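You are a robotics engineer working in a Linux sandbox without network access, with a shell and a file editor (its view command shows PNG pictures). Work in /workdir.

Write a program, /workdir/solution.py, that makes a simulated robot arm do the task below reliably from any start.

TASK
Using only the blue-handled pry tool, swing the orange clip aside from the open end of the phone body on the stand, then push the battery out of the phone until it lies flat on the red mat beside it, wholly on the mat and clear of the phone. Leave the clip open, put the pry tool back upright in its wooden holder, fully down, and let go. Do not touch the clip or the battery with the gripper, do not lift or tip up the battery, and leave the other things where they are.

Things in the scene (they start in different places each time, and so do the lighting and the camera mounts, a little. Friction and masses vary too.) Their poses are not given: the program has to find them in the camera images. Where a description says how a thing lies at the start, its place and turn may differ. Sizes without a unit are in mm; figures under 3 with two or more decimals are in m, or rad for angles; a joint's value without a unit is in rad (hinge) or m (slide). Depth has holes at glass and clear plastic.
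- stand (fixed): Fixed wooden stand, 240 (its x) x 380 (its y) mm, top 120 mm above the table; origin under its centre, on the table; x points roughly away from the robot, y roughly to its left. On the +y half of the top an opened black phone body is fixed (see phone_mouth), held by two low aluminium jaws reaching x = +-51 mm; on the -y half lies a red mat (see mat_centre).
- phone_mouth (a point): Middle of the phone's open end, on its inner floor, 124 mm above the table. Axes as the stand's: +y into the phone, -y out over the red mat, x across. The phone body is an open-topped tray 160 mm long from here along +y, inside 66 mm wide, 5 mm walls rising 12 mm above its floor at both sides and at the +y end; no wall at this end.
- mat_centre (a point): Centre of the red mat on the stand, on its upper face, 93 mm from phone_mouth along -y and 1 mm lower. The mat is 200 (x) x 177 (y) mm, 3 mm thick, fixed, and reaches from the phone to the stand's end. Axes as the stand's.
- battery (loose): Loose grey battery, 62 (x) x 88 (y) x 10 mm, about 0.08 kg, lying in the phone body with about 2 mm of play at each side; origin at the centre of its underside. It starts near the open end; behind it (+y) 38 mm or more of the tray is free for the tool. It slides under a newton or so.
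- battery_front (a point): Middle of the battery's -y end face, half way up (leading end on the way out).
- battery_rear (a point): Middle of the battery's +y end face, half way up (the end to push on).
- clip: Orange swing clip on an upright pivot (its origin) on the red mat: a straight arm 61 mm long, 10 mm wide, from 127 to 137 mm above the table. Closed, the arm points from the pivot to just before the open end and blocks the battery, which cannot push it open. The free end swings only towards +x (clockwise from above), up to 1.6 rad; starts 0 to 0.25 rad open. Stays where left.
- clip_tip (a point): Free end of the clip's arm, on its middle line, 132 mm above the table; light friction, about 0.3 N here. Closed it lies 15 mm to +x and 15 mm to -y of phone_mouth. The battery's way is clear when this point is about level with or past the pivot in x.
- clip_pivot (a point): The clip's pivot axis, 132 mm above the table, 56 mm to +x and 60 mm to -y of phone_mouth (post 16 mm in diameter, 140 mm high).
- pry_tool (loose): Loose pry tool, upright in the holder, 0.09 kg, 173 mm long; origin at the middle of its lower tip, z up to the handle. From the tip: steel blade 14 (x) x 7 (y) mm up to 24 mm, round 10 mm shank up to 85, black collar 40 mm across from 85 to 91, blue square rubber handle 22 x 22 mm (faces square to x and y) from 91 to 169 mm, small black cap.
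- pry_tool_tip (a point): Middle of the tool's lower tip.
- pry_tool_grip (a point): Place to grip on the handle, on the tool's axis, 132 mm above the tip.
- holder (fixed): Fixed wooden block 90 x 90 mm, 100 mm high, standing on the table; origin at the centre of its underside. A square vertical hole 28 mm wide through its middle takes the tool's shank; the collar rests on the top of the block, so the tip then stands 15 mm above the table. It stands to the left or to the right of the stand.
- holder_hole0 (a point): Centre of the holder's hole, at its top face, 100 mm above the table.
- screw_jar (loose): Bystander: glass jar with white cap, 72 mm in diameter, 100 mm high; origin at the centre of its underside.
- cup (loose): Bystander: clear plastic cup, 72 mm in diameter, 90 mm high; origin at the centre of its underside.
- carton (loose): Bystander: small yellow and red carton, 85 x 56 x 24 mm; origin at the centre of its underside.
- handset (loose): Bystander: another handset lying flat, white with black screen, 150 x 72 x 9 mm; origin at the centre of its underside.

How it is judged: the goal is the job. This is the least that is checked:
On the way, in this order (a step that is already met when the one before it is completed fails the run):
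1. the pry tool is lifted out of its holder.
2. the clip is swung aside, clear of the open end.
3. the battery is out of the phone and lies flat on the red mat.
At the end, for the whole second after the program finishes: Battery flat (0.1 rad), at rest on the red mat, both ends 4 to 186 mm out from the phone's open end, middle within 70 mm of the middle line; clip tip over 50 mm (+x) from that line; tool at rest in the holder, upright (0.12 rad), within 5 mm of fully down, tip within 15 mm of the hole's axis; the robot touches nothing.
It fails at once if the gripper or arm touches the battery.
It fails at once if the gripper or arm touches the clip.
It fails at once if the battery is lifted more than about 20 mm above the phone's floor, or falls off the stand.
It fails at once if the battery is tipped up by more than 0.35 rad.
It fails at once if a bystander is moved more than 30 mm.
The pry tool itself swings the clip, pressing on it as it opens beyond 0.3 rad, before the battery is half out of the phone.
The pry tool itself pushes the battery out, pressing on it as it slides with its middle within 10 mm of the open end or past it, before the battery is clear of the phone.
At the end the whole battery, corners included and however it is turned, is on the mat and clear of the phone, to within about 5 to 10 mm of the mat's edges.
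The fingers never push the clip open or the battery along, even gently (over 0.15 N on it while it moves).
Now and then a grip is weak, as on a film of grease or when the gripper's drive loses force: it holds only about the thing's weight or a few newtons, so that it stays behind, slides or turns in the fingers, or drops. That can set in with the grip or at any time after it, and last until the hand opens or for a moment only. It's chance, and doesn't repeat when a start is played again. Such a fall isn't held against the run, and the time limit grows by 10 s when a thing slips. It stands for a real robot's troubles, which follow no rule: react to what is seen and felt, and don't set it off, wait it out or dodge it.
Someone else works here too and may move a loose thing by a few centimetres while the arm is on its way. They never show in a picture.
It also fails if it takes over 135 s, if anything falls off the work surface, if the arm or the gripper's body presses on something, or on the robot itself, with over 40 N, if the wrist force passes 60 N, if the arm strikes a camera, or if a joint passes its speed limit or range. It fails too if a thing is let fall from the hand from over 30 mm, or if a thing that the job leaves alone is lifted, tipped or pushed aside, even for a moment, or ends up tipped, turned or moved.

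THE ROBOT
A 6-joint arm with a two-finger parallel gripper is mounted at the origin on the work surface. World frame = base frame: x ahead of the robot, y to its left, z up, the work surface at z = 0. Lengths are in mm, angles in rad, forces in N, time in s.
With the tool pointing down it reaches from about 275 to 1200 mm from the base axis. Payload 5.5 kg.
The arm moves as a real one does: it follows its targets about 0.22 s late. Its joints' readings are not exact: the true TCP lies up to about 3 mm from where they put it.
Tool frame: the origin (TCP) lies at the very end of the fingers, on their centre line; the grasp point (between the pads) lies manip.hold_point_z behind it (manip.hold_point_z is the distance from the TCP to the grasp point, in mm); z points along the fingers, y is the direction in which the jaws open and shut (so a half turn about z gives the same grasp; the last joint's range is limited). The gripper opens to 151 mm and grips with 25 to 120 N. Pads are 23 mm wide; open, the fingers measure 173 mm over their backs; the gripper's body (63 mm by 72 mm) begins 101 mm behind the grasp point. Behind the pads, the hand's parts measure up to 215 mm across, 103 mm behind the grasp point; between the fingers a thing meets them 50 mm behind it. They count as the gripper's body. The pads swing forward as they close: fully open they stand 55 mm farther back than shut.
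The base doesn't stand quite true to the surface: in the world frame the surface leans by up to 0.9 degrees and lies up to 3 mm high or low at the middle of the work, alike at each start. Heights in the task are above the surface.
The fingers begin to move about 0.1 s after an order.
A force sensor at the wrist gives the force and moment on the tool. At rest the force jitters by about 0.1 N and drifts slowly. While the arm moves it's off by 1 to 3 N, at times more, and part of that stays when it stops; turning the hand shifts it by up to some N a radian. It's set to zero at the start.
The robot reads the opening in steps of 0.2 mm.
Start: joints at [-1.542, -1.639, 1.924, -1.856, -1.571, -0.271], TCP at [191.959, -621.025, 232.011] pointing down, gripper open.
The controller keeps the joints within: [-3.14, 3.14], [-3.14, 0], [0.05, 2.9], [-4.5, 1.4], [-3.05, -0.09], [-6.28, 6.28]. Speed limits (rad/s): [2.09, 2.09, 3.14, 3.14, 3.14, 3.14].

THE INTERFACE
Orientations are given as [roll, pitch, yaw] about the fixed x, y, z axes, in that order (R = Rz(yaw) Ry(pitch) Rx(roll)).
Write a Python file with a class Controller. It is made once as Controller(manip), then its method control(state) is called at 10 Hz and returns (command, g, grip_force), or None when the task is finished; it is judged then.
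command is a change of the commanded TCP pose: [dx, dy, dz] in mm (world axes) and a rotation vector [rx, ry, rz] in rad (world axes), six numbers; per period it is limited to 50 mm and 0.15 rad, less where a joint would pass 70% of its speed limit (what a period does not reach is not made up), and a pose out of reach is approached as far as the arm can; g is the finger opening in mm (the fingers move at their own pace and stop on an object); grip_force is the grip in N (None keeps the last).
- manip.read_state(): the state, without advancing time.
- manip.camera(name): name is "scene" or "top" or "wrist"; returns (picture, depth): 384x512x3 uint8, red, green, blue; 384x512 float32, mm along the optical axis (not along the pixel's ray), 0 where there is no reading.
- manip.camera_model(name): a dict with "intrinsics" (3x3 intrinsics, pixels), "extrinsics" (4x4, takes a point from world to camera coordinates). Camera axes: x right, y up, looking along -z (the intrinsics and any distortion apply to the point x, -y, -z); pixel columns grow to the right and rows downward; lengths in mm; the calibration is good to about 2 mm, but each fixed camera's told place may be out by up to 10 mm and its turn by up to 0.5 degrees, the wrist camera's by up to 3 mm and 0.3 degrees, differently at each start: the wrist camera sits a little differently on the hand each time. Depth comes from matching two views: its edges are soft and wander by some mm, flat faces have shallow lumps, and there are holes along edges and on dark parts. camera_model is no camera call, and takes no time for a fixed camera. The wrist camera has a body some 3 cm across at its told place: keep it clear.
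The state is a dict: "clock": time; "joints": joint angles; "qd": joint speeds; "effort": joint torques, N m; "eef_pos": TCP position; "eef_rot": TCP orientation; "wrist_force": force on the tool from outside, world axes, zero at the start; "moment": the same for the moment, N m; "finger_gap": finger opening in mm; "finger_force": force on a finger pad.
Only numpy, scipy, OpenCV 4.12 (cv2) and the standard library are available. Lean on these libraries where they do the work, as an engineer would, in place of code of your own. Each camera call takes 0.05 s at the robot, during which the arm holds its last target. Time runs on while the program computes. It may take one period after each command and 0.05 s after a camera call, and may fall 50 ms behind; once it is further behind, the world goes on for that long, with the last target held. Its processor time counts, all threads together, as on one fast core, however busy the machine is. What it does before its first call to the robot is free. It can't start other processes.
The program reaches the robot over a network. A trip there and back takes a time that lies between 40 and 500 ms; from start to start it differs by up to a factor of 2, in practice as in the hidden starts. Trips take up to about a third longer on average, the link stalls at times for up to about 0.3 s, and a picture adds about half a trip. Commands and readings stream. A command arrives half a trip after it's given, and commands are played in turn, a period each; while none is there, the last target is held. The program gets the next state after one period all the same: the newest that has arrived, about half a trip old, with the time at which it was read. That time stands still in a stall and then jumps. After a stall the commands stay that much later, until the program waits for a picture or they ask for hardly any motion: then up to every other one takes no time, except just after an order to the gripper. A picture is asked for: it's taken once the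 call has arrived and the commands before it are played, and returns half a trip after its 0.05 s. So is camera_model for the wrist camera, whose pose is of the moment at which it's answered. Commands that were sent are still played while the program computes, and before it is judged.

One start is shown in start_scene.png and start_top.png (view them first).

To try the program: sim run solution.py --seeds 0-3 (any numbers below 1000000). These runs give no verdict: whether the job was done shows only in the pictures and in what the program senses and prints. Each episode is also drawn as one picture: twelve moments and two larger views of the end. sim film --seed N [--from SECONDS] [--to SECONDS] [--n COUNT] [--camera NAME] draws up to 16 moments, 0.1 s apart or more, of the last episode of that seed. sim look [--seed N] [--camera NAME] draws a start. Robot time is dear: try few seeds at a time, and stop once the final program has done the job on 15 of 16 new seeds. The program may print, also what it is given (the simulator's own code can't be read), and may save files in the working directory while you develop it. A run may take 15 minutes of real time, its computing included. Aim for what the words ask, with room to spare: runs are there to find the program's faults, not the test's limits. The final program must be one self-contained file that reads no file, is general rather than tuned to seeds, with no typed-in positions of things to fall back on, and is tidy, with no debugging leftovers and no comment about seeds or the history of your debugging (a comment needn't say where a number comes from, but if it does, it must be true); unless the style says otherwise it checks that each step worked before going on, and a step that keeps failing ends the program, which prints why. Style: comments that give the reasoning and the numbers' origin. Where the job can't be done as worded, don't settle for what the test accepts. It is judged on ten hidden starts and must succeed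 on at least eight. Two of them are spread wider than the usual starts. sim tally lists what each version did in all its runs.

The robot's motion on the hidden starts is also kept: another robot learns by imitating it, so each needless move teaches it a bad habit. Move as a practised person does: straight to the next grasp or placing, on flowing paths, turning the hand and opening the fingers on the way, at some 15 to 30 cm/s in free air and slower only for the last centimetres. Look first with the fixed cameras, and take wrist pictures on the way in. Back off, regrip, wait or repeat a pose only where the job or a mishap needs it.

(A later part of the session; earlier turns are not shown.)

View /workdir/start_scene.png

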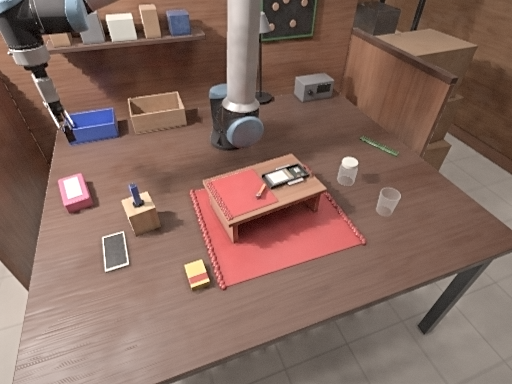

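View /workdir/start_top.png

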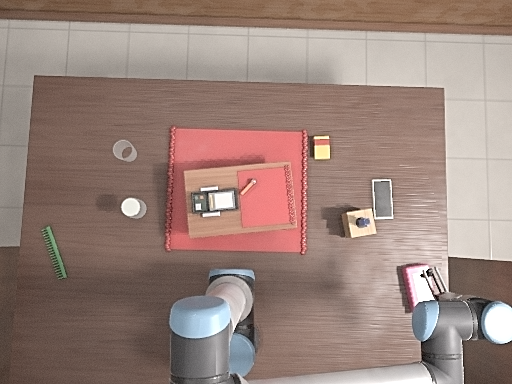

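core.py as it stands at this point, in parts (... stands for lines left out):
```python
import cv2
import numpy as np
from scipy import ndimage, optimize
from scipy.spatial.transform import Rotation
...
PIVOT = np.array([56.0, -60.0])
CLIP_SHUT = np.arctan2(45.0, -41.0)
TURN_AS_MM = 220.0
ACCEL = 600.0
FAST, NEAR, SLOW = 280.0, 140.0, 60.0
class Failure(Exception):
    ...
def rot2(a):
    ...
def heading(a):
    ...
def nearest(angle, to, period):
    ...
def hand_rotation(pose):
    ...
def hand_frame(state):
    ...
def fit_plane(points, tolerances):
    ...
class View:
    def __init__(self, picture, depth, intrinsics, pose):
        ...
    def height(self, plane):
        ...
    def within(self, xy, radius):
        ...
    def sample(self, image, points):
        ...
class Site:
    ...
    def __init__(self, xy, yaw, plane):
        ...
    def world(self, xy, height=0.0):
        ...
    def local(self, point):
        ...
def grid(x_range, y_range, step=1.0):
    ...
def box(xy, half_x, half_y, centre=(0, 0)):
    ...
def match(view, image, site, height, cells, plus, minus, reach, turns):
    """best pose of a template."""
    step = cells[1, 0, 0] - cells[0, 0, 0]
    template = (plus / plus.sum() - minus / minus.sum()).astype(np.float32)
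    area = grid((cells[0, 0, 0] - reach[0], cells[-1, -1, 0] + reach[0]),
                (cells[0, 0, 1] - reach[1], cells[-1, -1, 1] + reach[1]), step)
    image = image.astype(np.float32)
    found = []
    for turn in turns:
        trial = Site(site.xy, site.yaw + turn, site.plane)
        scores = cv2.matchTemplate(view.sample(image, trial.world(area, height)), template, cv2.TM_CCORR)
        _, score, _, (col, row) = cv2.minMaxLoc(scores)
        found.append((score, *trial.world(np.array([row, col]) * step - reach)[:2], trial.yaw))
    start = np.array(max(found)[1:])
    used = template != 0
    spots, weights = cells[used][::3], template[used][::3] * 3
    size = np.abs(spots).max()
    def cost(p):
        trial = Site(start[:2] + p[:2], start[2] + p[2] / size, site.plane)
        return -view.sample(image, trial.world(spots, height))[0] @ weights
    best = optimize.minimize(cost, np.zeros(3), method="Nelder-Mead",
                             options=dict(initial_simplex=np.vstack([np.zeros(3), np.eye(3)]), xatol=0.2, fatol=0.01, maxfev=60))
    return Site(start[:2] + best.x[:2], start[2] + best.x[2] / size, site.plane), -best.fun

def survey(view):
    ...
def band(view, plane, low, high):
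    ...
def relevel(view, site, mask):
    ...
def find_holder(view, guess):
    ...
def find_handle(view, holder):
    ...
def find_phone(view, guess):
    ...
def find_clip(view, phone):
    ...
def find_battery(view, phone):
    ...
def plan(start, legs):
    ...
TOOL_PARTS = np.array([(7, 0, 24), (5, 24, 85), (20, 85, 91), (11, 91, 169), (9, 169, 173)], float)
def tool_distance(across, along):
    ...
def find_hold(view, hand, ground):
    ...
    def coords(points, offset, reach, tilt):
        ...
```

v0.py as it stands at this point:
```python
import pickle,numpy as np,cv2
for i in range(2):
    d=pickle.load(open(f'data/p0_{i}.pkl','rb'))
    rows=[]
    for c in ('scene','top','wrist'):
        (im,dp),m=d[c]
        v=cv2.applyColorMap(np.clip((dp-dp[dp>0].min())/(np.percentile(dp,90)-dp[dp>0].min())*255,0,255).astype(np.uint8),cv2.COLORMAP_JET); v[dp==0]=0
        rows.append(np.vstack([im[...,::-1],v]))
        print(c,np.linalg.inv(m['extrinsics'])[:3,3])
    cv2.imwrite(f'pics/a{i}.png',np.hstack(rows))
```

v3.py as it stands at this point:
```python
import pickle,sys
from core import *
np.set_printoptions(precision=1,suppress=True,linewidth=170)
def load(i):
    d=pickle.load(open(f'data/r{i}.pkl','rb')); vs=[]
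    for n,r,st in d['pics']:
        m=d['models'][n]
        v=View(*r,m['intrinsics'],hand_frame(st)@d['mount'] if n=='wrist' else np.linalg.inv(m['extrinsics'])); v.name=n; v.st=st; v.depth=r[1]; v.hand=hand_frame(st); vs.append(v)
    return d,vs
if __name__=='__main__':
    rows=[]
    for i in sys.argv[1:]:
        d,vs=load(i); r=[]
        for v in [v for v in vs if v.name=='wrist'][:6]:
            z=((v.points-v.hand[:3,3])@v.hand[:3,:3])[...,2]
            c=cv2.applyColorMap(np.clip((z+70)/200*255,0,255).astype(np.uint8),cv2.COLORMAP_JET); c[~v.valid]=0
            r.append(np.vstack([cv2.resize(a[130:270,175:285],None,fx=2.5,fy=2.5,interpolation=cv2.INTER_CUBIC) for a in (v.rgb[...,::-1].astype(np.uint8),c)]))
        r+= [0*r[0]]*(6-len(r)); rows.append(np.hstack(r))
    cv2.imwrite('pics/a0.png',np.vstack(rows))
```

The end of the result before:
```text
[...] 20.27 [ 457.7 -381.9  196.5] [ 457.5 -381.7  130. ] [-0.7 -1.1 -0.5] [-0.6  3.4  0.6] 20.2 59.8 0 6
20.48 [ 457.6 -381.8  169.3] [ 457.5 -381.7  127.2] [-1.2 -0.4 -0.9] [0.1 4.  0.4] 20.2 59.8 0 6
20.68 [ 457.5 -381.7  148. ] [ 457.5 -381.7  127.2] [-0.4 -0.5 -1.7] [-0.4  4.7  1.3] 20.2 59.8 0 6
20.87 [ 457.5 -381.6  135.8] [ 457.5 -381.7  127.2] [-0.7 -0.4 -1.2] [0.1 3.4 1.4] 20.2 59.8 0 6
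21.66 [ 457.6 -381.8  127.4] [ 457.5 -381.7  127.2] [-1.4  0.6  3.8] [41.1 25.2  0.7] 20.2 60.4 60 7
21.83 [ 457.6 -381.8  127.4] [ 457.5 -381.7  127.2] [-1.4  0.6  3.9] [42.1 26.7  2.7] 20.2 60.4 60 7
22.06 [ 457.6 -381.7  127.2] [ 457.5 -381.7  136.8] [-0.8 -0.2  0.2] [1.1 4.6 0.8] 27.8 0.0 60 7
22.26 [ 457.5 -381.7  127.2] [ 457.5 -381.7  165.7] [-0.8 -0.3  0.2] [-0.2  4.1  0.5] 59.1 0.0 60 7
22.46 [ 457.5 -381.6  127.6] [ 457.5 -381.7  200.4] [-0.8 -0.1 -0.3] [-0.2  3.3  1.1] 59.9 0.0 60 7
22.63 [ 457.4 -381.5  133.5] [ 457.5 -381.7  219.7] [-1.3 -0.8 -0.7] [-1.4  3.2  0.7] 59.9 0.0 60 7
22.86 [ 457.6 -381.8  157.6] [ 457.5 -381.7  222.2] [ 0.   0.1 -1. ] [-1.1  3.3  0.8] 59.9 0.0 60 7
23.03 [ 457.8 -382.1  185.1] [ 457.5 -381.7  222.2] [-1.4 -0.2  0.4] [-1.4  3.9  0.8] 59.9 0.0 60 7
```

```bash
cd /workdir; python3 - <<'E'
from v3 import *
d,vs=load(1)
for k in (1,2):
    v=vs[k]; L=((v.points-v.hand[:3,3])@v.hand[:3,:3])[cv2.erode(v.valid.astype(np.uint8),np.ones((5,5)))>0]
    L=L[L[:,2]<8]; print(v.st['finger_gap'])
    for z in range(-190,10,15):
        q=L[(L[:,2]>z)&(L[:,2]<z+15)]
        if len(q)>10: print(z,len(q),np.percentile(q[:,0],[1,99]),np.percentile(q[:,1],[1,99]))
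E
```

```text
59.903999999999996
-175 3423 [14.2 17. ] [-30.1  34.5]
-160 7993 [14.3 20.4] [-29.7  34.3]
-145 3875 [12.8 20.5] [-34.4  39.2]
-130 2319 [-18.7  20.4] [-40.3  44.9]
-115 1807 [-19.1  20.3] [-45.8  51.1]
-100 1308 [-19.2  20.2] [-52.2  56.5]
-85 997 [-18.9  20.3] [-57.   59.8]
-70 592 [-5.1 19.3] [-48.7  56.5]
-55 546 [-9.3 12.1] [-43.6  44.1]
-40 276 [-7.3 11.5] [-34.8  49.1]
-25 91 [-8.8 11.5] [-35.   39.6]
20.16
-175 3180 [14.2 17. ] [-30.2  34.3]
-160 7346 [14.3 20.4] [-29.5  33.7]
-145 3476 [12.4 20.6] [-30.4  33.8]
-130 2041 [ 5.5 20.4] [-32.1  35.4]
-115 1361 [-7.6 20.5] [-33.5  36.9]
-100 1299 [-17.8  20.3] [-34.9  38.4]
-85 931 [-12.9  20.1] [-37.4  40.5]
-70 880 [-10.8  19.9] [-36.9  38.5]
-55 892 [-8.8 12.6] [-23.6  25.7]
-40 403 [ 7.1 10.9] [-15.6  19.5]
-25 268 [ 8.6 11.2] [-14.5  19.3]
-10 138 [ 7.8 10.4] [-13.5  18.7]
5 29 [5.9 9.6] [-7.8 15.4]
```

```bash
cd /workdir; cat > solution.py <<'E'
"""Swing a phone's clip aside and push its battery onto the mat, using the pry tool.

The top camera finds the stand and the holder to a centimetre or two.  Every contact is then
aimed from a wrist picture taken just above it.  Such a picture shows the tool in the fingers
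as well as its target, so the errors of the camera's mount and of the joints largely cancel;
it also shows whether the previous step worked and whether the tool has slipped.

Lengths are in mm, angles in rad, forces in N.  A hand pose is [x, y, z, yaw, pitch]: pitch is
about the jaws' axis, the one way the tool can turn between the pads, and is 0 pointing down.
"""
from typing import NamedTuple

import cv2
import numpy as np
from scipy import ndimage, optimize
from scipy.spatial.transform import Rotation

# ---- Geometry from the task.  Places on the stand are measured from the phone's mouth, and
# ---- heights from the stand's top: mat 3, phone floor 4, battery 4..14, clip 7..17, post 20.
STAND_HEIGHT, HOLDER_HEIGHT = 120.0, 100.0
PIVOT = np.array([56.0, -60.0])
CLIP_SHUT = np.arctan2(45.0, -41.0)     # bearing of the closed tip, (15, -15), from the pivot
BATTERY_HALF = np.array([31.0, 44.0])
TRAY_END = 155.0                        # 160 long, less the end wall
# Blade, shank, collar, handle and cap: half width, and start and end measured from the tip.
TOOL_PARTS = np.array([(7, 0, 24), (5, 24, 85), (20, 85, 91), (11, 91, 169), (9, 169, 173)], float)
COLLAR, HANDLE_MIDDLE, GRIP_POINT, HANDLE_END = 85.0, 130.0, 132.0, 169.0

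# ---- How the job is done.
WORK_HEIGHT = 8.5       # tip 4.5 above the phone's floor, and 5.5 below the battery's top
HOVER_HEIGHT = 55.0     # the tip clears the post even if the tool slides 30 mm in the fingers
SWEEP_RADIUS = 44.0     # good leverage on the 61 mm arm, yet the blade passes 14 from the phone
SWEEP_START = 0.55      # the blade lands this far behind the arm: 10 mm of air between them
SWEEP_END = 0.92        # the arm leads the blade by 0.2 to 0.3, so it ends well short of its stop
CLIP_CLEAR = 0.88       # the tip is level with the pivot at 0.74; this is 8 mm further
PUSH_END = -35.0        # leaves the battery 30 mm from the phone and over 50 from the mat's end
OPEN_GAP = 60.0         # 19 mm to spare at each side of the handle
LIGHT_GRIP = 25.0       # ample for 0.9 N of tool, and lets it yield first if it hits something
FIRM_GRIP = 80.0        # to bring a slipping tool home
BLOCKED_FORCE = 25.0    # the job takes about 2 N, and closing on the seated tool under 15
MAX_MISHAPS = 6

# ---- Motion.
PERIOD = 0.1
FAST, NEAR, SLOW = 280.0, 160.0, 70.0   # mm/s: free air, closing in, last centimetres
ACCEL = 600.0                           # mm/s^2
TURN_AS_MM = 220.0      # a radian counts as this much path: 0.13 rad a period at full speed

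# Boxes round the hand in its own frame (low corner, high corner), with the fingers at
# NARROW_GAP.  Fingers and links were measured in the wrist camera's depth; above them
# the sizes are generous guesses.  All but the pads include a margin of about 10 mm.
NARROW_GAP = 42.0
HAND_BOXES = np.array([
    [(-13, -36, -55), (13, 36, 1.5)],       # pads
    [(-30, -62, -125), (30, 62, -55)],      # links
    [(-47, -50, -260), (47, 50, -125)],     # body
    [(0, -15, -265), (130, 60, -195)],      # camera and its bracket
    [(-70, -70, -480), (70, 70, -260)],     # wrist
], float)
WRIST_BACK = 400.0      # roughly, from the fingers' ends to the wrist's joints


class Failure(Exception):
    """The job cannot go on."""


class Mishap(Exception):
    """A step did not work; the job is taken up again from what is seen next."""


class Slipped(Mishap):
    """The tool is still in the fingers, but not held as it was taken."""


class Dropped(Mishap):
    """The tool is not in the fingers."""


class Blocked(Mishap):
    """The hand or the tool presses on something."""


# ======================================================================== geometry

def heading(angle):
    return np.array([np.cos(angle), np.sin(angle)])


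def nearest(angle, to, period):
    """The equivalent of an angle, given its symmetry, that is closest to another."""
    return to + (angle - to + period / 2) % period - period / 2


def hand_rotation(yaw, pitch):
    return Rotation.from_euler("xyz", [np.pi, pitch, yaw])


def hand_frame(state):
    frame = np.eye(4)
    frame[:3, :3] = Rotation.from_euler("xyz", state["eef_rot"]).as_matrix()
    frame[:3, 3] = state["eef_pos"]
    return frame


class Site(NamedTuple):
    """A place and a turn on a nearly level plane z = a x + b y + c."""
    xy: np.ndarray
    yaw: float
    plane: np.ndarray

    def axes(self):
        return np.array([heading(self.yaw), heading(self.yaw + np.pi / 2)])

    def world(self, xy=(0.0, 0.0), height=0.0):
        xy = np.asarray(xy) @ self.axes() + self.xy
        z = xy @ self.plane[:2] + self.plane[2] + height
        return np.concatenate([xy, np.asarray(z)[..., None]], -1)

    def local(self, points):
        return (points[..., :2] - self.xy) @ self.axes().T

    def raised(self, height):
        return self._replace(plane=self.plane + [0, 0, height])


class Hold(NamedTuple):
    """The tool in the hand's frame: its tip, and its tilt about the jaws' axis."""
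    tip: np.ndarray
    tilt: float


def grid(x_range, y_range, step=1.0):
    axes = [np.arange(low, high + step / 2, step) for low, high in (x_range, y_range)]
    return np.stack(np.meshgrid(*axes, indexing="ij"), -1)


def box(xy, half_x, half_y, centre=(0, 0)):
    return (abs(xy[..., 0] - centre[0]) <= half_x) & (abs(xy[..., 1] - centre[1]) <= half_y)


def thin(points, spacing):
    """One point per cell, so that what is near the camera does not outweigh the rest."""
    cells = np.round(points / spacing).astype(np.int64) @ 4096 ** np.arange(points.shape[1])
    return points[np.unique(cells, return_index=True)[1]]


def fit_plane(points, tolerances):
    """Least squares on the points within ever tighter distances of the plane."""
    basis = np.c_[points[:, :2], np.ones(len(points))]
    plane = np.array([0.0, 0.0, np.median(points[:, 2])])
    for tolerance in tolerances:
        keep = abs(basis @ plane - points[:, 2]) < tolerance
        plane = np.linalg.lstsq(basis[keep], points[keep, 2], rcond=None)[0]
    return plane


def tool_distance(across, along):
    """Signed distance from the tool's outline, in a plane through its axis."""
    half, low, high = TOOL_PARTS.T
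    u = abs(across)[..., None] - half
    a = abs(along[..., None] - (low + high) / 2) - (high - low) / 2
    return (np.hypot(np.maximum(u, 0), np.maximum(a, 0)) + np.minimum(np.maximum(u, a), 0)).min(-1)


# ======================================================================== seeing

class View:
    """A picture with the world position of each pixel."""

    def __init__(self, picture, depth, intrinsics, pose):
        self.k, self.pose = intrinsics, pose
        self.valid = depth > 0
        v, u = np.indices(depth.shape)
        rays = np.stack([(u - self.k[0, 2]) / self.k[0, 0], (self.k[1, 2] - v) / self.k[1, 1],
                         -np.ones(depth.shape)], -1)
        self.rays = rays @ pose[:3, :3].T
        self.points = (self.rays * depth[..., None] + pose[:3, 3]).astype(np.float32)
        red, green, blue = np.moveaxis(picture.astype(np.float32), -1, 0)
        self.blue = (blue - np.maximum(red, green)) / (blue + 20)   # a ratio: brightness drops out

    def height(self, plane):
        return self.points[..., 2] - self.points[..., :2] @ plane[:2] - plane[2]

    def band(self, plane, low, high):
        height = self.height(plane)
        return self.valid & (height > low) & (height < high)

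    def within(self, xy, radius):
        return self.valid & (np.hypot(self.points[..., 0] - xy[0], self.points[..., 1] - xy[1]) < radius)

    def bench(self):
        """The part of the table in front of the robot's base."""
        x, y = self.points[..., 0], self.points[..., 1]
        return self.valid & (x > 150) & (np.hypot(x, y) > 230) & (x < 1050) & (abs(y) < 750)

    def sample(self, image, points):
        """An image's values where the given world points appear."""
        c = ((points - self.pose[:3, 3]) @ self.pose[:3, :3]).astype(np.float32)
        u = self.k[0, 2] - self.k[0, 0] * c[..., 0] / c[..., 2]
        v = self.k[1, 2] + self.k[1, 1] * c[..., 1] / c[..., 2]
        u, v = (np.atleast_2d(m).astype(np.float32) for m in (u, v))
        return cv2.remap(image.astype(np.float32, copy=False), u, v, cv2.INTER_LINEAR)


def blobs(mask, least):
    _, labels, stats, _ = cv2.connectedComponentsWithStats(mask.astype(np.uint8))
    return [labels == i for i in range(1, len(stats)) if stats[i, cv2.CC_STAT_AREA] >= least]


def match(view, image, guess, height, cells, inside, outside, reach, turns):
    """Place a flat template at a given height, within `reach` and `turns` of a guess.

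    The score is the image's mean over the `inside` cells less its mean over the `outside`
    ones: 1 for a perfect fit.  Returns the best site and its score.
    """
    image = image.astype(np.float32)
    template = (inside / inside.sum() - outside / outside.sum()).astype(np.float32)
    step = cells[1, 0, 0] - cells[0, 0, 0]
    area = grid(*zip(cells[0, 0] - reach, cells[-1, -1] + reach), step)
    found = []
    for turn in turns:
        trial = guess._replace(yaw=guess.yaw + turn)
        scores = cv2.matchTemplate(view.sample(image, trial.world(area, height)), template, cv2.TM_CCORR)
        _, score, _, (column, row) = cv2.minMaxLoc(scores)
        found.append((score, *trial.world(np.array([row, column]) * step - reach)[:2], trial.yaw))
    _, x, y, yaw = max(found)

    # Polish between the grid's steps, with the turn scaled to mm at the template's rim.
    spots, weights = cells[template != 0][::3], 3 * template[template != 0][::3]
    rim = abs(spots).max()

    def moved(change):
        return Site(change[:2] + [x, y], yaw + change[2] / rim, guess.plane)

    best = optimize.minimize(
        lambda change: -view.sample(image, moved(change).world(spots, height))[0] @ weights,
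        np.zeros(3), method="Nelder-Mead",
        options=dict(initial_simplex=np.eye(4, 3, -1), xatol=0.2, fatol=0.01, maxfev=60))
    return moved(best.x), -best.fun


def relevel(view, site, mask):
    """Shift a site's plane to the commonest height among the masked pixels."""
    heights = view.height(site.plane)[mask]
    heights = heights[abs(heights) < 15]
    if len(heights) < 200:
        return site
    counts, edges = np.histogram(heights, np.arange(-15, 16, 2.0))
    peak = edges[counts.argmax()] + 1
    return site.raised(np.median(heights[abs(heights - peak) < 3]))


def level_table(view):
    """The table as a fixed camera sees it, and as it really lies.

    The camera's heights can be out by over a centimetre, whereas the real table is
    within 3 mm of z = 0 at the middle of the work; so only its lean is taken over.
    """
    points = view.points[view.bench() & (abs(view.points[..., 2]) < 50)][::7]
    seen = fit_plane(points, (20, 10, 6, 4))
    return seen, np.r_[seen[:2], -points[:, :2].mean(0) @ seen[:2]]


def survey(view):
    """Rough sites of the stand's and the holder's tops; None for one that is not seen.

    They are told by height and size, since a cloth as red as the mat lies under the stand.
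    """
    seen, table = level_table(view)

    def tops(height):
        mask = (view.bench() & view.band(seen, height - 10, height + 10)).astype(np.uint8)
        for blob in blobs(cv2.morphologyEx(mask, cv2.MORPH_OPEN, np.ones((2, 2))), 120):
            centre, size, angle = cv2.minAreaRect(view.points[blob][:, :2].copy())
            across = np.radians(angle + (0 if size[0] < size[1] else 90))
            yield Site(np.array(centre), nearest(across, 0, np.pi), table).raised(height), sorted(size)

    stand = next((site for site, size in tops(STAND_HEIGHT) if np.allclose(size, (240, 380), atol=40)), None)
    # The jar is as high as the holder and nearly as wide, but no handle rises from it.
    handle = view.band(seen, 125, 200)
    holders = [(np.count_nonzero(handle & view.within(site.xy, 35)), site)
               for site, size in tops(HOLDER_HEIGHT) if np.allclose(size, 90, atol=30)]
    count, holder = max(holders, key=lambda pair: pair[0], default=(0, None))
    return stand, holder._replace(yaw=nearest(holder.yaw, 0, np.pi / 2)) if count > 5 else None


def find_obstacles(view):
    """Points on whatever stands tall on the table, from a fixed camera."""
    seen, table = level_table(view)
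    solid = view.points[view.bench() & view.band(seen, 40, 130)].astype(float)
    solid[:, 2] += solid[:, :2] @ (table - seen)[:2] + (table - seen)[2]
    # Glass leaves a broad hole in the depth: take it to be as high as the jar, 100 mm.
    holes = cv2.morphologyEx((~view.valid).astype(np.uint8), cv2.MORPH_OPEN, np.ones((5, 5))) > 0
    rays, eye = view.rays[holes], view.pose[:3, 3]
    glass = eye + rays * ((50 - eye[2]) / rays[:, 2:]) + [0, 0, 50]
    return thin(np.vstack([solid, glass]), 8)


def find_holder(view, guess):
    """The holder's top, by its outline (the tool may hide its middle), or None."""
    site = relevel(view, guess, view.within(guess.xy, 60))
    cells = grid((-53, 53), (-53, 53))
    top = box(cells, 45, 45)
    site, score = match(view, view.band(site.plane, -6, 6), site, 0, cells, top & ~box(cells, 37, 37), ~top,
                        (35, 35), np.arange(-0.3, 0.31, 0.1))
    return site if score > 0.35 else None


def find_handle(view, seat):
    """An upright tool with its collar at the level of `seat`, or None.

    From above, the handle's end is a blue square with the black cap in its middle.
    """
    end = HANDLE_END - COLLAR
    near_end = cv2.dilate(view.band(seat.plane, end - 10, end + 12).astype(np.uint8), np.ones((3, 3)))
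    cells = grid((-15, 15), (-15, 15), 0.5)
    rim = box(cells, 11, 11) & (np.linalg.norm(cells, axis=-1) > 9.5)
    site, score = match(view, np.clip(5 * view.blue, 0, 1) * near_end, seat, end, cells, rim, ~rim,
                        (16, 16), np.arange(-0.75, 0.76, 0.15))
    return site if score > 0.12 else None


def find_phone(view, guess):
    """The phone's mouth, on the plane of the stand's top, by the tray's walls and the clip's post."""
    local = guess.local(view.points)
    wood = view.valid & box(local, 100, 65, (0, 100)) & ~box(local, 68, 200)
    mat = view.valid & box(local, 75, 55, (0, -85))
    site = relevel(view, guess, wood)
    flat = view.band(site.plane, -5, 7)
    points = np.vstack([view.points[wood & flat], view.points[mat & flat] - [0, 0, 3]])[::3]
    if len(points) < 300:
        raise Mishap("the stand's top is not in view")
    site = site._replace(plane=fit_plane(points, (6, 3, 2)))

    cells = grid((-46, 72), (-76, 168))
    from_pivot = np.linalg.norm(cells - PIVOT, axis=-1)
    high = (box(cells, 38, 80, (0, 80)) & ~box(cells, 33, 80, (0, 75))) | (from_pivot < 7)
    # Low wherever the battery and the clip's arm are unlikely to be: round the tray and the post.
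    low = box(cells, 45, 87, (0, 80)) & ~box(cells, 39, 81, (0, 80)) & ~box(cells, 40, 10, (5, -5))
    low |= box(cells, 30, 5, (0, 147)) | ((from_pivot > 10) & (from_pivot < 15))
    site, score = match(view, view.band(site.plane, 11, 25), site, 16, cells, high, low,
                        (35, 35), np.arange(-0.09, 0.091, 0.03))
    if score < 0.45:
        raise Mishap("the phone is not recognised")
    return site


def find_clip(view, phone):
    """How far the clip is open: the bearing from the pivot along which all is at the arm's height."""
    angles = np.arange(-0.1, 1.75, 0.02)
    spots = PIVOT + heading(CLIP_SHUT - angles).T[:, None] * np.arange(14, 54, 2.0)[:, None]
    scores = view.sample(view.band(phone.plane, 10, 22), phone.world(spots, 17)).mean(1)
    scores = ndimage.gaussian_filter1d(scores, 3)
    if scores.max() < 0.55:
        raise Mishap("the clip is not recognised")
    return angles[scores.argmax()]


def find_battery(view, phone):
    """The battery's four corners, measured from the phone's mouth.  A match means it lies flat."""
    local = phone.local(view.points)
    walls = (local[..., 1] > -2) & ((abs(local[..., 0]) > 32) | (local[..., 1] > TRAY_END - 4))
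    cells = grid((-38, 38), (-52, 52))
    top = box(cells, *BATTERY_HALF)
    site, score = match(view, view.band(phone.plane, 9.5, 19) & ~walls, phone, 13.5, cells, top, ~top,
                        (50, 150), np.arange(-0.6, 0.61, 0.2))
    if score < 0.6:
        raise Mishap("the battery is not recognised")
    return phone.local(site.world(BATTERY_HALF * [(1, 1), (1, -1), (-1, -1), (-1, 1)]))


def find_hold(view, hand, ground, grasp_back):
    """Fit the tool's outline to the depth between the fingers and above the plane `ground`."""
    near = view.within(hand[:2, 3], 170) & (view.height(ground) > 0)
    local = (view.points[near] - hand[:3, 3]) @ hand[:3, :3] + [0, 0, grasp_back]
    local = local[(local[:, 2] > -52) & (local[:, 2] < 180)]    # the palm is 50 behind the grasp
    # A slice this thin stays on the 22 mm handle however the camera is mounted.
    outline = thin(local[abs(local[:, 1]) < 6][:, ::2], 1.5)
    if len(outline) < 40:
        return None

    def on_tool(xz, offset, reach, tilt):
        x, z = xz.T
        return x * np.cos(tilt) - z * np.sin(tilt) - offset, reach - x * np.sin(tilt) - z * np.cos(tilt)

    trials = np.stack(np.meshgrid(np.arange(-12, 13, 4.0), np.arange(110, 190, 6.0),
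                                  np.arange(-1.0, 1.61, 0.1)), -1).reshape(-1, 3)
    sparse = outline[::len(outline) // 40]
    misfit = np.minimum(abs(tool_distance(*on_tool(sparse, *trials.T[..., None]))), 6).mean(1)
    fit = optimize.least_squares(lambda p: tool_distance(*on_tool(outline, *p)), trials[misfit.argmin()],
                                 loss="cauchy", f_scale=0.7, x_scale=[1, 1, 0.02])
    if np.mean(abs(fit.fun) < 1.5) < 0.35:      # soft edges leave about a third off even a good fit
        return None
    offset, reach, tilt = fit.x
    # The part of the collar that shows beyond the handle is symmetric about the tool's axis.
    across, along = on_tool(local[:, ::2], *fit.x)
    collar = (abs(along - 90) < 3) & (abs(across - 17) < 5) & (abs(local[:, 1]) < 24)
    side = np.clip(local[collar, 1].mean(), -5, 5) if collar.sum() > 20 else 0.0
    return Hold(np.array([offset * np.cos(tilt) + reach * np.sin(tilt), side,
                          reach * np.cos(tilt) - offset * np.sin(tilt) - grasp_back]), tilt)


def find_blue(view):
    """The points of the largest blue thing on the bench that is no bigger than the handle, or None."""
    mask = view.bench() & (view.blue > 0.1) & (abs(view.points[..., 2] - 140) < 170)
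    for blob in sorted(blobs(mask, 15), key=np.count_nonzero, reverse=True):
        points = view.points[blob].astype(float)
        distance = np.linalg.norm(points - np.median(points, axis=0), axis=1)
        if 8 < np.percentile(distance, 80) < 50:
            return points[distance < 55]
    return None


def find_lying_tool(view, handle):
    """Tip and axis (tip to cap) of a fallen tool, from the blue points of its handle, or None."""
    middle = handle.mean(0)
    axis = np.linalg.svd(handle - middle, full_matrices=False)[2][0]
    if abs(axis[2]) > 0.9:
        return None
    side = np.cross([0, 0, 1], axis)
    side /= np.linalg.norm(side)
    axes = np.array([axis, side, np.cross(axis, side)])
    low, high = np.percentile((handle - middle) @ axes.T, [3, 97], axis=0)
    if high[0] - low[0] < 45:
        return None
    # The upper face fixes the height; the axis lies half the handle's width below it.
    middle = middle + np.r_[(low + high)[:2] / 2, high[2] - 12] @ axes
    # The tip is at that end where the points match the collar and the shank.
    around = (view.points[view.within(middle, 140)] - middle) @ axes.T
    around = around[around[:, 2] > 0]
    radius = np.hypot(around[:, 1], around[:, 2])

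    def support(sign):
        along = HANDLE_MIDDLE + sign * around[:, 0]
        return np.count_nonzero((along < 92) & (abs(tool_distance(radius, along)) < 2.5))

    axis = axis * max((1, -1), key=support)
    return middle - HANDLE_MIDDLE * axis, axis


# ======================================================================== planning

def hand_fits(pose, obstacles):
    """Whether the arm can take this pose, coming from above, without meeting the obstacle points."""
    rotation = hand_rotation(*pose[3:])
    wrist = pose[:3] - rotation.apply([0, 0, WRIST_BACK])
    if not 310 < np.hypot(*wrist[:2]) < 1100:       # inside the arm's reach of 275 to 1200
        return False
    for drop in (0, 20, 45, 70, 100):               # things are solid down to the table
        local = rotation.inv().apply(obstacles - [0, 0, drop] - pose[:3])[:, None]
        if ((local > HAND_BOXES[:, 0]) & (local < HAND_BOXES[:, 1])).all(-1).sum() > 1:
            return False
    return True


def plan(start, legs):
    """Poses, one per period, along legs given as (end pose, speed, distance to round the corner)."""
    scale = np.array([1, 1, 1, TURN_AS_MM, TURN_AS_MM])
    corners = [start * scale] + [leg[0] * scale for leg in legs]
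    path, limit = [corners[0]], [0.0]

    def towards(corner, point, distance, share):
        return corner + (point - corner) * min(share, distance / max(np.linalg.norm(point - corner), 1e-6))

    for i, (_, speed, rounding) in enumerate(legs, 1):
        corner, last = corners[i], i == len(legs)
        enter = corner if last else towards(corner, path[-1], rounding, 1.0)
        n = int(np.linalg.norm(enter - path[-1])) + 1
        path += list(np.linspace(path[-1], enter, n + 1)[1:])
        limit += [speed] * n
        if not last:                                # a quadratic Bezier curve round the corner
            leave = towards(corner, corners[i + 1], rounding, 0.6)
            n = int(np.linalg.norm(leave - enter)) + 2
            t = np.linspace(0, 1, n + 1)[1:, None]
            path += list((1 - t) ** 2 * enter + 2 * t * (1 - t) * corner + t ** 2 * leave)
            limit += list(np.linspace(speed, legs[i][1], n))
    path, limit = np.array(path), np.array(limit)
    distinct = np.r_[True, np.linalg.norm(np.diff(path, axis=0), axis=1) > 1e-4]
    path, limit = path[distinct], limit[distinct]
    if len(path) < 4:
        return path[-1:] / scale

    # Slow down for bends, then bound the acceleration along the path, forwards and backwards.
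    steps = np.diff(path, axis=0)
    ds = np.linalg.norm(steps, axis=1)
    bend = np.linalg.norm(np.diff(steps / ds[:, None], axis=0), axis=1) / ((ds[1:] + ds[:-1]) / 2)
    limit[1:-1] = np.minimum(limit[1:-1], np.sqrt(1.5 * ACCEL / np.maximum(bend, 1e-9)))
    limit[-1] = 0.0
    gain = 2 * ACCEL * np.r_[0, np.cumsum(ds)]
    squared = np.minimum.accumulate(limit ** 2 - gain) + gain
    squared = np.minimum.accumulate((squared + gain)[::-1])[::-1] - gain
    speed = np.sqrt(np.maximum(squared, 0))
    times = np.r_[0, np.cumsum(2 * ds / (speed[1:] + speed[:-1]))]
    ticks = np.linspace(0, times[-1], int(np.ceil(times[-1] / PERIOD)) + 1)[1:]
    return np.stack([np.interp(ticks, times, column) for column in path.T], 1) / scale


def lifted(pose, height):
    return pose + [0, 0, height, 0, 0]


# ======================================================================== acting

class Controller:
    """Runs the job as a generator that yields one command per period."""

    def __init__(self, manip):
        self.manip = manip
        self.grasp_back = manip.hold_point_z
        self.state = self.pose = None       # newest reading; pose last commanded
        self.gap, self.force = OPEN_GAP, LIGHT_GRIP
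        self.wrist_intrinsics = self.wrist_mount = None
        self.overview = None                # the fixed camera's view of the start
        self.phone = self.holder = None
        self.hold = None                    # None while the hand is empty
        self.regrip = False                 # the hold is only good for taking the tool home
        self.in_holder = True               # where to look for the tool first
        self.clip = 0.0
        self.battery = None
        self.battery_out = False
        self.steps = self.job()

    def control(self, state):
        self.state = state
        try:
            return next(self.steps, None)
        except Failure as why:
            print("Stopped:", why)
            return None

    # ---- The job.

    def job(self):
        self.get_bearings()
        for _ in range(MAX_MISHAPS):
            try:
                yield from self.carry_on()
                print("Done: clip open, battery on the mat, tool in its holder.")
                return
            except Mishap as mishap:
                reason = str(mishap)
                print(f"At {self.state['clock']:.1f} s: {reason}")
                yield from self.react(mishap)
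        raise Failure(f"{MAX_MISHAPS} mishaps, the last: {reason}")

    def carry_on(self):
        """Do what remains to be done; undisturbed, that is one pass through this loop."""
        while True:
            exit_legs = []
            if self.hold is None:
                exit_legs = yield from self.take_tool()
            if not self.regrip and not self.battery_out:
                exit_legs = yield from self.work(exit_legs)
            yield from self.stow(exit_legs)
            if self.battery_out:
                return

    def react(self, mishap):
        if isinstance(mishap, Dropped):
            here = self.state["eef_pos"]
            self.in_holder = np.linalg.norm(here[:2] - self.holder.xy) < 30
            self.hold, self.gap = None, OPEN_GAP
        elif isinstance(mishap, Slipped):
            self.regrip, self.force = True, FIRM_GRIP
        elif isinstance(mishap, Blocked):
            # Back to where the force was felt, and up from there.
            back = np.r_[self.state["eef_pos"], self.pose[3:]]
            yield from self.move((lifted(back, 5), NEAR, 5), (lifted(back, 40), NEAR, 0), guarded=False)
            yield from self.arrive(5, guarded=False)

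    def get_bearings(self):
        self.pose = np.r_[self.state["eef_pos"], self.state["eef_rot"][2], 0.0]
        model = self.manip.camera_model("wrist")
        self.wrist_intrinsics = model["intrinsics"]
        self.wrist_mount = np.linalg.inv(model["extrinsics"] @ hand_frame(self.state))
        for name in ("top", "scene", "top"):
            view = self.fixed_view(name)
            self.overview = self.overview or view
            stand, holder = survey(view)
            # The phone's mouth is at the middle of the stand, to within the survey's error.
            self.phone, self.holder = self.phone or stand, self.holder or holder
            if self.phone and self.holder:
                return
        raise Failure("the fixed cameras do not show the " + ("holder" if self.phone else "stand"))

    # ---- Taking the tool and putting it back.

    def take_tool(self):
        """Grasp the tool; returns the legs that lift it clear, to be joined to the next move."""
        if not self.in_holder:
            return (yield from self.retrieve_tool())
        yield from self.travel(self.above_handle(self.holder))
        view = yield from self.look()
        holder = find_holder(view, self.holder)
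        if holder is None:
            raise Mishap("the holder is not recognised")
        self.holder = holder
        handle = find_handle(view, holder)
        if handle is None:
            self.in_holder = False
            raise Mishap("the tool is not standing in its holder")
        return (yield from self.take_upright(handle))

    def above_handle(self, seat):
        """The fingers' ends 37 mm above the cap, where the camera sees past them to the holder."""
        return np.r_[seat.world(height=125), seat.yaw, 0]

    def take_upright(self, handle):
        # The stand's y is roughly the world's, so the jaws close on the faces parallel to the
        # blade: the battery then meets the blade's flat, and its push bears square on a pad.
        yaw = nearest(handle.yaw, 0, np.pi / 2)
        grasp = np.r_[handle.world(height=GRIP_POINT - COLLAR - self.grasp_back), yaw, 0]
        yield from self.move((lifted(grasp, 68), NEAR, 20), (lifted(grasp, 15), NEAR, 2), (grasp, SLOW, 0))
        yield from self.close_fingers()
        self.hold, self.regrip = Hold(np.array([0, 0, GRIP_POINT - self.grasp_back]), 0.0), False
        # The path bends away only when the tip is 20 mm out of the hole, above jar and cup.
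        return [(lifted(grasp, COLLAR + 70), 220, 50)]

    def close_fingers(self):
        """Close on the handle, and once more if the grip does not build up."""
        for _ in range(2):
            self.gap, self.force = 0.0, LIGHT_GRIP
            for _ in range(18):
                yield from self.wait(1)
                if self.state["finger_force"] > 0.6 * LIGHT_GRIP:
                    break
            gap = self.state["finger_gap"]
            if 16 < gap < 33 and self.state["finger_force"] > 0.6 * LIGHT_GRIP:
                return
            self.gap = NARROW_GAP
            yield from self.wait(12)
        raise Mishap(f"no firm grip on the handle (fingers {gap:.0f} mm apart)")

    def stow(self, exit_legs):
        """Stand the tool in the holder, let go, and see that it is fully down."""
        yaw = self.holder.yaw if abs(self.hold.tilt) < 0.3 else self.leaning_yaw()
        yield from self.travel(self.tip_at(self.holder.world(height=HOVER_HEIGHT), yaw), exit_legs)
        view = yield from self.look()
        self.holder = find_holder(view, self.holder) or self.holder
        self.measure_hold(view, self.holder.raised(8))
        # Half a millimetre short of seated: the arm is stiff, some 10 N/mm.
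        seated = self.tip_at(self.holder.world(height=0.5 - COLLAR), yaw)
        yield from self.move((lifted(seated, COLLAR + 15), NEAR, 12), (lifted(seated, 15), NEAR, 2),
                             (seated, SLOW, 0))
        yield from self.arrive(5)
        self.hold, self.gap, self.in_holder = None, OPEN_GAP, True
        yield from self.wait(2)     # the fingers start after 0.1 s, the arm after 0.2 s
        # Withdraw along the fingers until they are clear of the cap.
        away = seated - np.r_[hand_rotation(*seated[3:]).apply([0, 0, 65]), 0, 0]
        self.holder = self.holder._replace(yaw=nearest(self.holder.yaw, 0, np.pi / 2))
        yield from self.move((away, 220, 25), (self.above_handle(self.holder), 220, 0), guarded=False)
        if self.battery_out:        # otherwise the look before the next grasp checks this
            handle = find_handle((yield from self.look()), self.holder)
            if handle is None or np.linalg.norm(handle.xy - self.holder.xy) > 13:
                raise Mishap("the tool is not seated in its holder")

    def leaning_yaw(self):
        """For a tool held askew the hand must lean: away from the base, or as near that as is free."""
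        obstacles = find_obstacles(self.overview)
        obstacles = obstacles[np.linalg.norm(obstacles[:, :2] - self.holder.xy, axis=1) > 45]
        outward = np.arctan2(self.holder.xy[1], self.holder.xy[0])
        for turn in (0, 0.3, -0.3, 0.6, -0.6, 0.9, -0.9, 1.3, -1.3):
            if hand_fits(self.tip_at(self.holder.world(height=-COLLAR), outward + turn), obstacles):
                return outward + turn
        raise Failure("no room at the holder for the leaning hand")

    # ---- Clip and battery.

    def work(self, exit_legs):
        """Open the clip and push the battery out; returns the legs that leave the stand."""
        first = self.on_arc(self.clip - SWEEP_START) if self.clip < CLIP_CLEAR else self.behind_battery()
        yield from self.travel(self.on_stand(first, HOVER_HEIGHT), exit_legs)
        for _ in range(6):
            view = yield from self.look()
            self.measure_hold(view, self.phone.raised(24))
            self.phone = find_phone(view, self.phone)
            self.clip = find_clip(view, self.phone)
            self.battery = find_battery(view, self.phone)
            # The mat is 200 wide and runs from 4.5 to 181.5 out; ask for 8 mm to spare.
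            on_mat = box(self.battery, 92, 80, (0, -93)).all()
            if self.clip > CLIP_CLEAR and on_mat:
                self.battery_out = True
                # Leave the battery's end face as the tool rises, so as not to drag on it.
                return [(self.on_stand(self.tip_place() + [0, 7], HOVER_HEIGHT + 5), NEAR, 25)]
            self.check_hold()
            if self.clip > CLIP_CLEAR:
                yield from self.push_battery()
            else:
                yield from self.swing_clip()
        raise Failure("the battery does not come out" if self.clip > CLIP_CLEAR else "the clip does not open")

    def on_arc(self, opening):
        return PIVOT + SWEEP_RADIUS * heading(CLIP_SHUT - opening)

    def behind_battery(self):
        """Midway in the free part of the tray, but no more than 24 mm behind the battery."""
        rear = self.battery[:, 1].max()
        x = np.clip(self.battery[:, 0].mean(), -18, 18)
        return np.array([x, min(rear + 24, (rear + TRAY_END) / 2)])

    def landing(self, xy):
        """Legs that bring the tip down at a place on the stand, over anything on the way."""
        legs = []
        here = self.tip_place()
        if np.linalg.norm(here - xy) > 30:
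            legs = [(self.on_stand(here, HOVER_HEIGHT), NEAR, 15), (self.on_stand(xy, HOVER_HEIGHT), FAST, 20)]
        return legs + [(self.on_stand(xy, 28), NEAR, 10), (self.on_stand(xy, WORK_HEIGHT), SLOW, 4)]

    def swing_clip(self):
        """Sweep round the pivot, so the blade does not slide on the arm, and go on to the battery."""
        arc = [self.on_arc(a) for a in np.linspace(self.clip - SWEEP_START, SWEEP_END, 5)]
        yield from self.move(*self.landing(arc[0]),
                             *[(self.on_stand(xy, WORK_HEIGHT), SLOW, 10) for xy in arc[1:-1]],
                             (self.on_stand(arc[-1], WORK_HEIGHT), SLOW, 2),
                             (self.on_stand(arc[-1] - [6, 0], HOVER_HEIGHT), NEAR, 25),
                             (self.on_stand(self.behind_battery(), HOVER_HEIGHT), FAST, 0))

    def push_battery(self):
        """One straight push through the battery's middle: slow until it is met, then steady."""
        x, y = self.behind_battery()
        rear = self.battery[:, 1].max()
        if rear < PUSH_END + 10:
            raise Failure("the battery is out of the phone but not wholly on the mat")
        yield from self.move(*self.landing(np.array([x, y])),
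                             (self.on_stand((x, rear - 2), WORK_HEIGHT), SLOW, 4),
                             (self.on_stand((x, PUSH_END), WORK_HEIGHT), 120, 0))

    # ---- The tool in the hand.

    def tip_at(self, point, yaw):
        """The hand's pose that puts the tip at a point, with the tool upright."""
        pitch = self.hold.tilt if abs(self.hold.tilt) > 0.03 else 0.0   # less is measuring noise
        return np.r_[point - hand_rotation(yaw, pitch).apply(self.hold.tip), yaw, pitch]

    def on_stand(self, xy, height):
        return self.tip_at(self.phone.world(xy, height), self.phone.yaw)

    def tip_place(self):
        return self.phone.local(self.pose[:3] + hand_rotation(*self.pose[3:]).apply(self.hold.tip))

    def measure_hold(self, view, ground):
        hold = find_hold(view, hand_frame(self.state), ground.plane, self.grasp_back)
        if hold is None:
            self.guard()
            raise Mishap("the tool is not recognised in the fingers")
        self.hold = hold

    def check_hold(self):
        """A grip that has given way once may do so again; small shifts are simply allowed for."""
        shift = np.linalg.norm(self.hold.tip - [0, 0, GRIP_POINT - self.grasp_back])
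        if shift > 12 or abs(self.hold.tilt) > 0.08:
            raise Slipped(f"the tool has slipped (tip {shift:.0f} mm off, tilt {self.hold.tilt:.2f})")
        if self.state["finger_force"] < 0.4 * self.force:
            raise Slipped("the grip has lost its force")

    # ---- A fallen tool.

    def retrieve_tool(self):
        """Find the tool wherever it fell and pick it up; returns the legs that lift it."""
        self.gap = OPEN_GAP
        place = yield from self.search()
        if np.linalg.norm(place[:2] - self.holder.xy) < 20 and place[2] < self.holder.world(height=95)[2]:
            self.in_holder = True
            return (yield from self.take_tool())
        # Set back a little, so that the fingers hide neither end of it.
        yield from self.travel(np.r_[place + [-25, 0, 150], 0, 0])
        view = yield from self.look()
        handle = find_blue(view)
        if handle is None:
            raise Mishap("the fallen tool is not where it was seen")
        if box(self.phone.local(handle.mean(0)), 130, 200):
            self.battery_out = False        # it may have knocked the clip or the battery
        lying = find_lying_tool(view, handle)
        if lying is None:
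            return (yield from self.take_standing(view, handle))

        grasp, hold = self.grasp_for_lying(view, *lying)
        self.gap = NARROW_GAP
        yield from self.move((lifted(grasp, 130), FAST, 40), (lifted(grasp, 25), NEAR, 2), (grasp, SLOW, 0))
        yield from self.arrive(10)
        yield from self.close_fingers()
        self.hold, self.regrip = hold, True
        # Up, and level again before turning, which keeps the wrist away from the base.
        return [(lifted(grasp, 90), NEAR, 30), (np.r_[grasp[:2], max(300, grasp[2] + 120), grasp[3], 0], FAST, 40)]

    def search(self):
        """Look down from high above where the tool was lost, then with the fixed cameras."""
        x, y = self.state["eef_pos"][:2]
        # The second place takes the arm out of the fixed cameras' way.
        for xy in ((max(x - 60, 380), y), (380, np.copysign(500, -y))):
            yield from self.travel(np.r_[xy, 400, 0, 0])
            handle = find_blue((yield from self.look()))
            for name in ("top", "scene"):
                if handle is None:
                    handle = find_blue(self.fixed_view(name))
            if handle is not None:
                return np.median(handle, axis=0)
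        raise Failure("the tool has fallen and is nowhere to be seen")

    def take_standing(self, view, handle):
        """The tool was left standing on its blade: take it as from the holder."""
        end = np.percentile(handle[:, 2], 90)
        xy = np.median(handle[handle[:, 2] > end - 6, :2], axis=0)
        site = find_handle(view, Site(xy, 0.0, np.array([0, 0, end - HANDLE_END + COLLAR])))
        if site is None:
            raise Mishap("the fallen tool's handle is not recognised")
        return (yield from self.take_upright(site))

    def grasp_for_lying(self, view, tip, axis):
        """A free grasp across the handle, and the hold it gives.

        The more the fingers slant towards the tip now, the less the hand has to lean to
        stand the tool up; so the greatest slant that has room is taken.
        """
        points = view.points[view.within(tip + GRIP_POINT * axis, 300)].astype(float)
        points = thin(points[points[:, 2] < self.state["eef_pos"][2] - 15], 4)
        along = (points - tip) @ axis
        across = np.linalg.norm(points - tip - along[:, None] * axis, axis=1)
        points = points[tool_distance(across, along) > 7]   # 7 covers the handle's corners
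        grip = tip + GRIP_POINT * axis
        points = points[(np.linalg.norm(points - grip, axis=1) < 70) | (points[:, 2] > grip[2] + 15)]
        # The overview fills in what the hand hides; it is too rough for what is near the pads.
        far = find_obstacles(self.overview)
        obstacles = np.vstack([points, far[(far[:, 2] > grip[2] + 25) & (np.linalg.norm(far - grip, axis=1) > 70)]])

        yaw = np.arctan2(-axis[1], -axis[0])
        from_upright = np.arccos(axis[2])
        for slant in (0.8, 0.65, 0.5, 0.35, 0.2):
            slant = min(slant, from_upright)
            rotation = hand_rotation(yaw, -slant)
            for rise in (5, 8, 11, 14):     # the pads reach some 20 mm below the grasp point
                for shift in (0, 10, -8, 20):
                    tcp = grip + shift * axis + [0, 0, rise] + rotation.apply([0, 0, self.grasp_back])
                    pose = np.r_[tcp, yaw, -slant]
                    if hand_fits(pose, obstacles):
                        return pose, Hold(rotation.inv().apply(tip - tcp), from_upright - slant)
        raise Failure("the tool has fallen where the fingers have no room to take it")

    # ---- Moving and looking.

    def step(self, pose):
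        turn = hand_rotation(*pose[3:]) * hand_rotation(*self.pose[3:]).inv()
        command = np.r_[pose[:3] - self.pose[:3], turn.as_rotvec()]
        self.pose = pose
        return command, self.gap, self.force

    def guard(self):
        if self.hold is not None and self.state["finger_gap"] < 14:
            raise Dropped("the tool has left the fingers")
        force = np.linalg.norm(self.state["wrist_force"])
        if force > BLOCKED_FORCE:
            raise Blocked(f"{force:.0f} N at the wrist")

    def move(self, *legs, guarded=True):
        for pose in plan(self.pose, legs):
            if guarded:
                self.guard()
            yield self.step(pose)

    def travel(self, goal, exit_legs=()):
        """Cross free air to a pose, after the given legs or else after rising clear."""
        legs = list(exit_legs)
        if not legs and np.linalg.norm(goal[:2] - self.pose[:2]) > 30:
            # Above the stand's post with a tool in hand, above the tool in its holder without.
            clear = 225 if self.hold is None else STAND_HEIGHT + HOVER_HEIGHT + self.hold.tip[2]
            if self.pose[2] < clear - 10:
                legs = [(lifted(self.pose, clear - self.pose[2]), NEAR, 25)]
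        start = legs[-1][0] if legs else self.pose
        if abs(goal[4] - start[4]) > 0.5:       # lean only on arriving, when the turn is done
            legs.append((np.r_[goal[:2], max(goal[2], start[2]), goal[3], start[4]], FAST, 80))
        elif goal[2] < start[2] - 40:           # stay high until nearly there
            legs.append((np.r_[goal[:2], start[2], goal[3:]], FAST, 80))
        yield from self.move(*legs, (goal, FAST, 0))

    def wait(self, periods):
        for _ in range(periods):
            yield self.step(self.pose)

    def arrive(self, tolerance, guarded=True):
        """Hold the target until the readings, which come late, show the arm nearly there."""
        for _ in range(30):
            if guarded:
                self.guard()
            if np.linalg.norm(self.state["eef_pos"] - self.pose[:3]) < tolerance:
                return
            yield self.step(self.pose)
        raise Failure("the arm does not reach its target")

    def look(self):
        """A wrist picture.  It is taken a round trip after the last reading, by when the arm is at rest."""
        yield from self.wait(3)
        yield from self.arrive(20)
        images = self.manip.camera("wrist")
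        self.state = self.manip.read_state()
        return View(*images, self.wrist_intrinsics, hand_frame(self.state) @ self.wrist_mount)

    def fixed_view(self, name):
        model = self.manip.camera_model(name)
        return View(*self.manip.camera(name), model["intrinsics"], np.linalg.inv(model["extrinsics"]))
E
cat > wrap.py <<'E'

import pickle, os
_Base = Controller
class _M:
    def __init__(s, m): s.m=m; s.pics=[]; s.hold_point_z=m.hold_point_z; s.models={}
    def read_state(s): return s.m.read_state()
    def camera_model(s, n): r=s.m.camera_model(n); s.models[n]=r; return r
    def camera(s, n):
        r=s.m.camera(n); s.pics.append((n, r, s.m.read_state())); return r
_match=match; _sc=[]
def match(*a):
    r=_match(*a); _sc.append(round(float(r[1]),2)); return r
class Controller(_Base):
    def __init__(s, m):
        super().__init__(_M(m)); s._log=[]; s._h=[]
    def measure_hold(s,v,g):
        super().measure_hold(v,g); s._h.append((s.hold.tip.round(1).tolist(),round(float(s.hold.tilt),3)))
    def control(s, st):
        try: c=super().control(st)
        except Exception:
            import traceback; print(traceback.format_exc()); c=None
        s._log.append((st, s.pose.copy(), s.gap, len(s.manip.pics)))
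        if c is None:
            name='r%d'%(int.from_bytes(os.urandom(3),'big')%100000)
            print('saved',name, 'clip %.2f'%s.clip, 'bat', None if s.battery is None else s.battery.round(0).tolist()); print(_sc); print(s._h)
            pickle.dump(dict(log=s._log,pics=s.manip.pics,models=s.manip.models,mount=s.wrist_mount),open(f'data/{name}.pkl','wb'))
        return c
E
sed -i 's/from core import/from solution import/; s/v.name=n;/v.name=n; v.rgb=r[0];/' v3.py
cat > t4.py <<'E'
from v3 import *
import time,glob
def V(im,dp,m): return View(im,dp,m['intrinsics'],np.linalg.inv(m['extrinsics']))
f=lambda s: None if s is None else (s.world().round(1),round(s.yaw,2))
for i in range(2):
    d=pickle.load(open(f'data/p0_{i}.pkl','rb'))
    for c in('top','scene'):
        v=V(*d[c][0],d[c][1]); b=find_blue(v); print(c,*map(f,survey(v)),None if b is None else (len(b),np.median(b,0)),len(find_obstacles(v)))
for i in (0,1,2):
    d,vs=load(i); st,h=survey(vs[0]); print(f(st),f(h)); h=find_holder(vs[1],h); print(f(h),f(find_handle(vs[1],h)))
    t=time.time();p=find_phone(vs[2],st); print(f(p),find_clip(vs[2],p),find_battery(vs[2],p).ravel(),time.time()-t)
    t=time.time();print(find_hold(vs[2],vs[2].hand,p.raised(24).plane,18),time.time()-t)
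E
python3 t4.py
```

```text
top (array([504.4,  14.2, 120.3]), np.float64(-0.23)) None (41, array([ 452.1, -375.6,  157.5])) 5082
scene None None (25, array([ 457.1, -382. ,  173.7])) 3445
top None (array([511.8, 385. , 104.6]), np.float64(-0.19)) (16, array([507.7, 386.2, 165.2])) 5116
scene None None (60, array([526.2, 366.8, 154. ])) 3695
None None
Traceback (most recent call last):
  File "/workdir/t4.py", line 10, in <module>
    d,vs=load(i); st,h=survey(vs[0]); print(f(st),f(h)); h=find_holder(vs[1],h); print(f(h),f(find_handle(vs[1],h)))
                                                           ~~~~~~~~~~~^^^^^^^^^
  File "/workdir/solution.py", line 301, in find_holder
    site = relevel(view, guess, view.within(guess.xy, 60))
                                            ^^^^^^^^
AttributeError: 'NoneType' object has no attribute 'xy'
```

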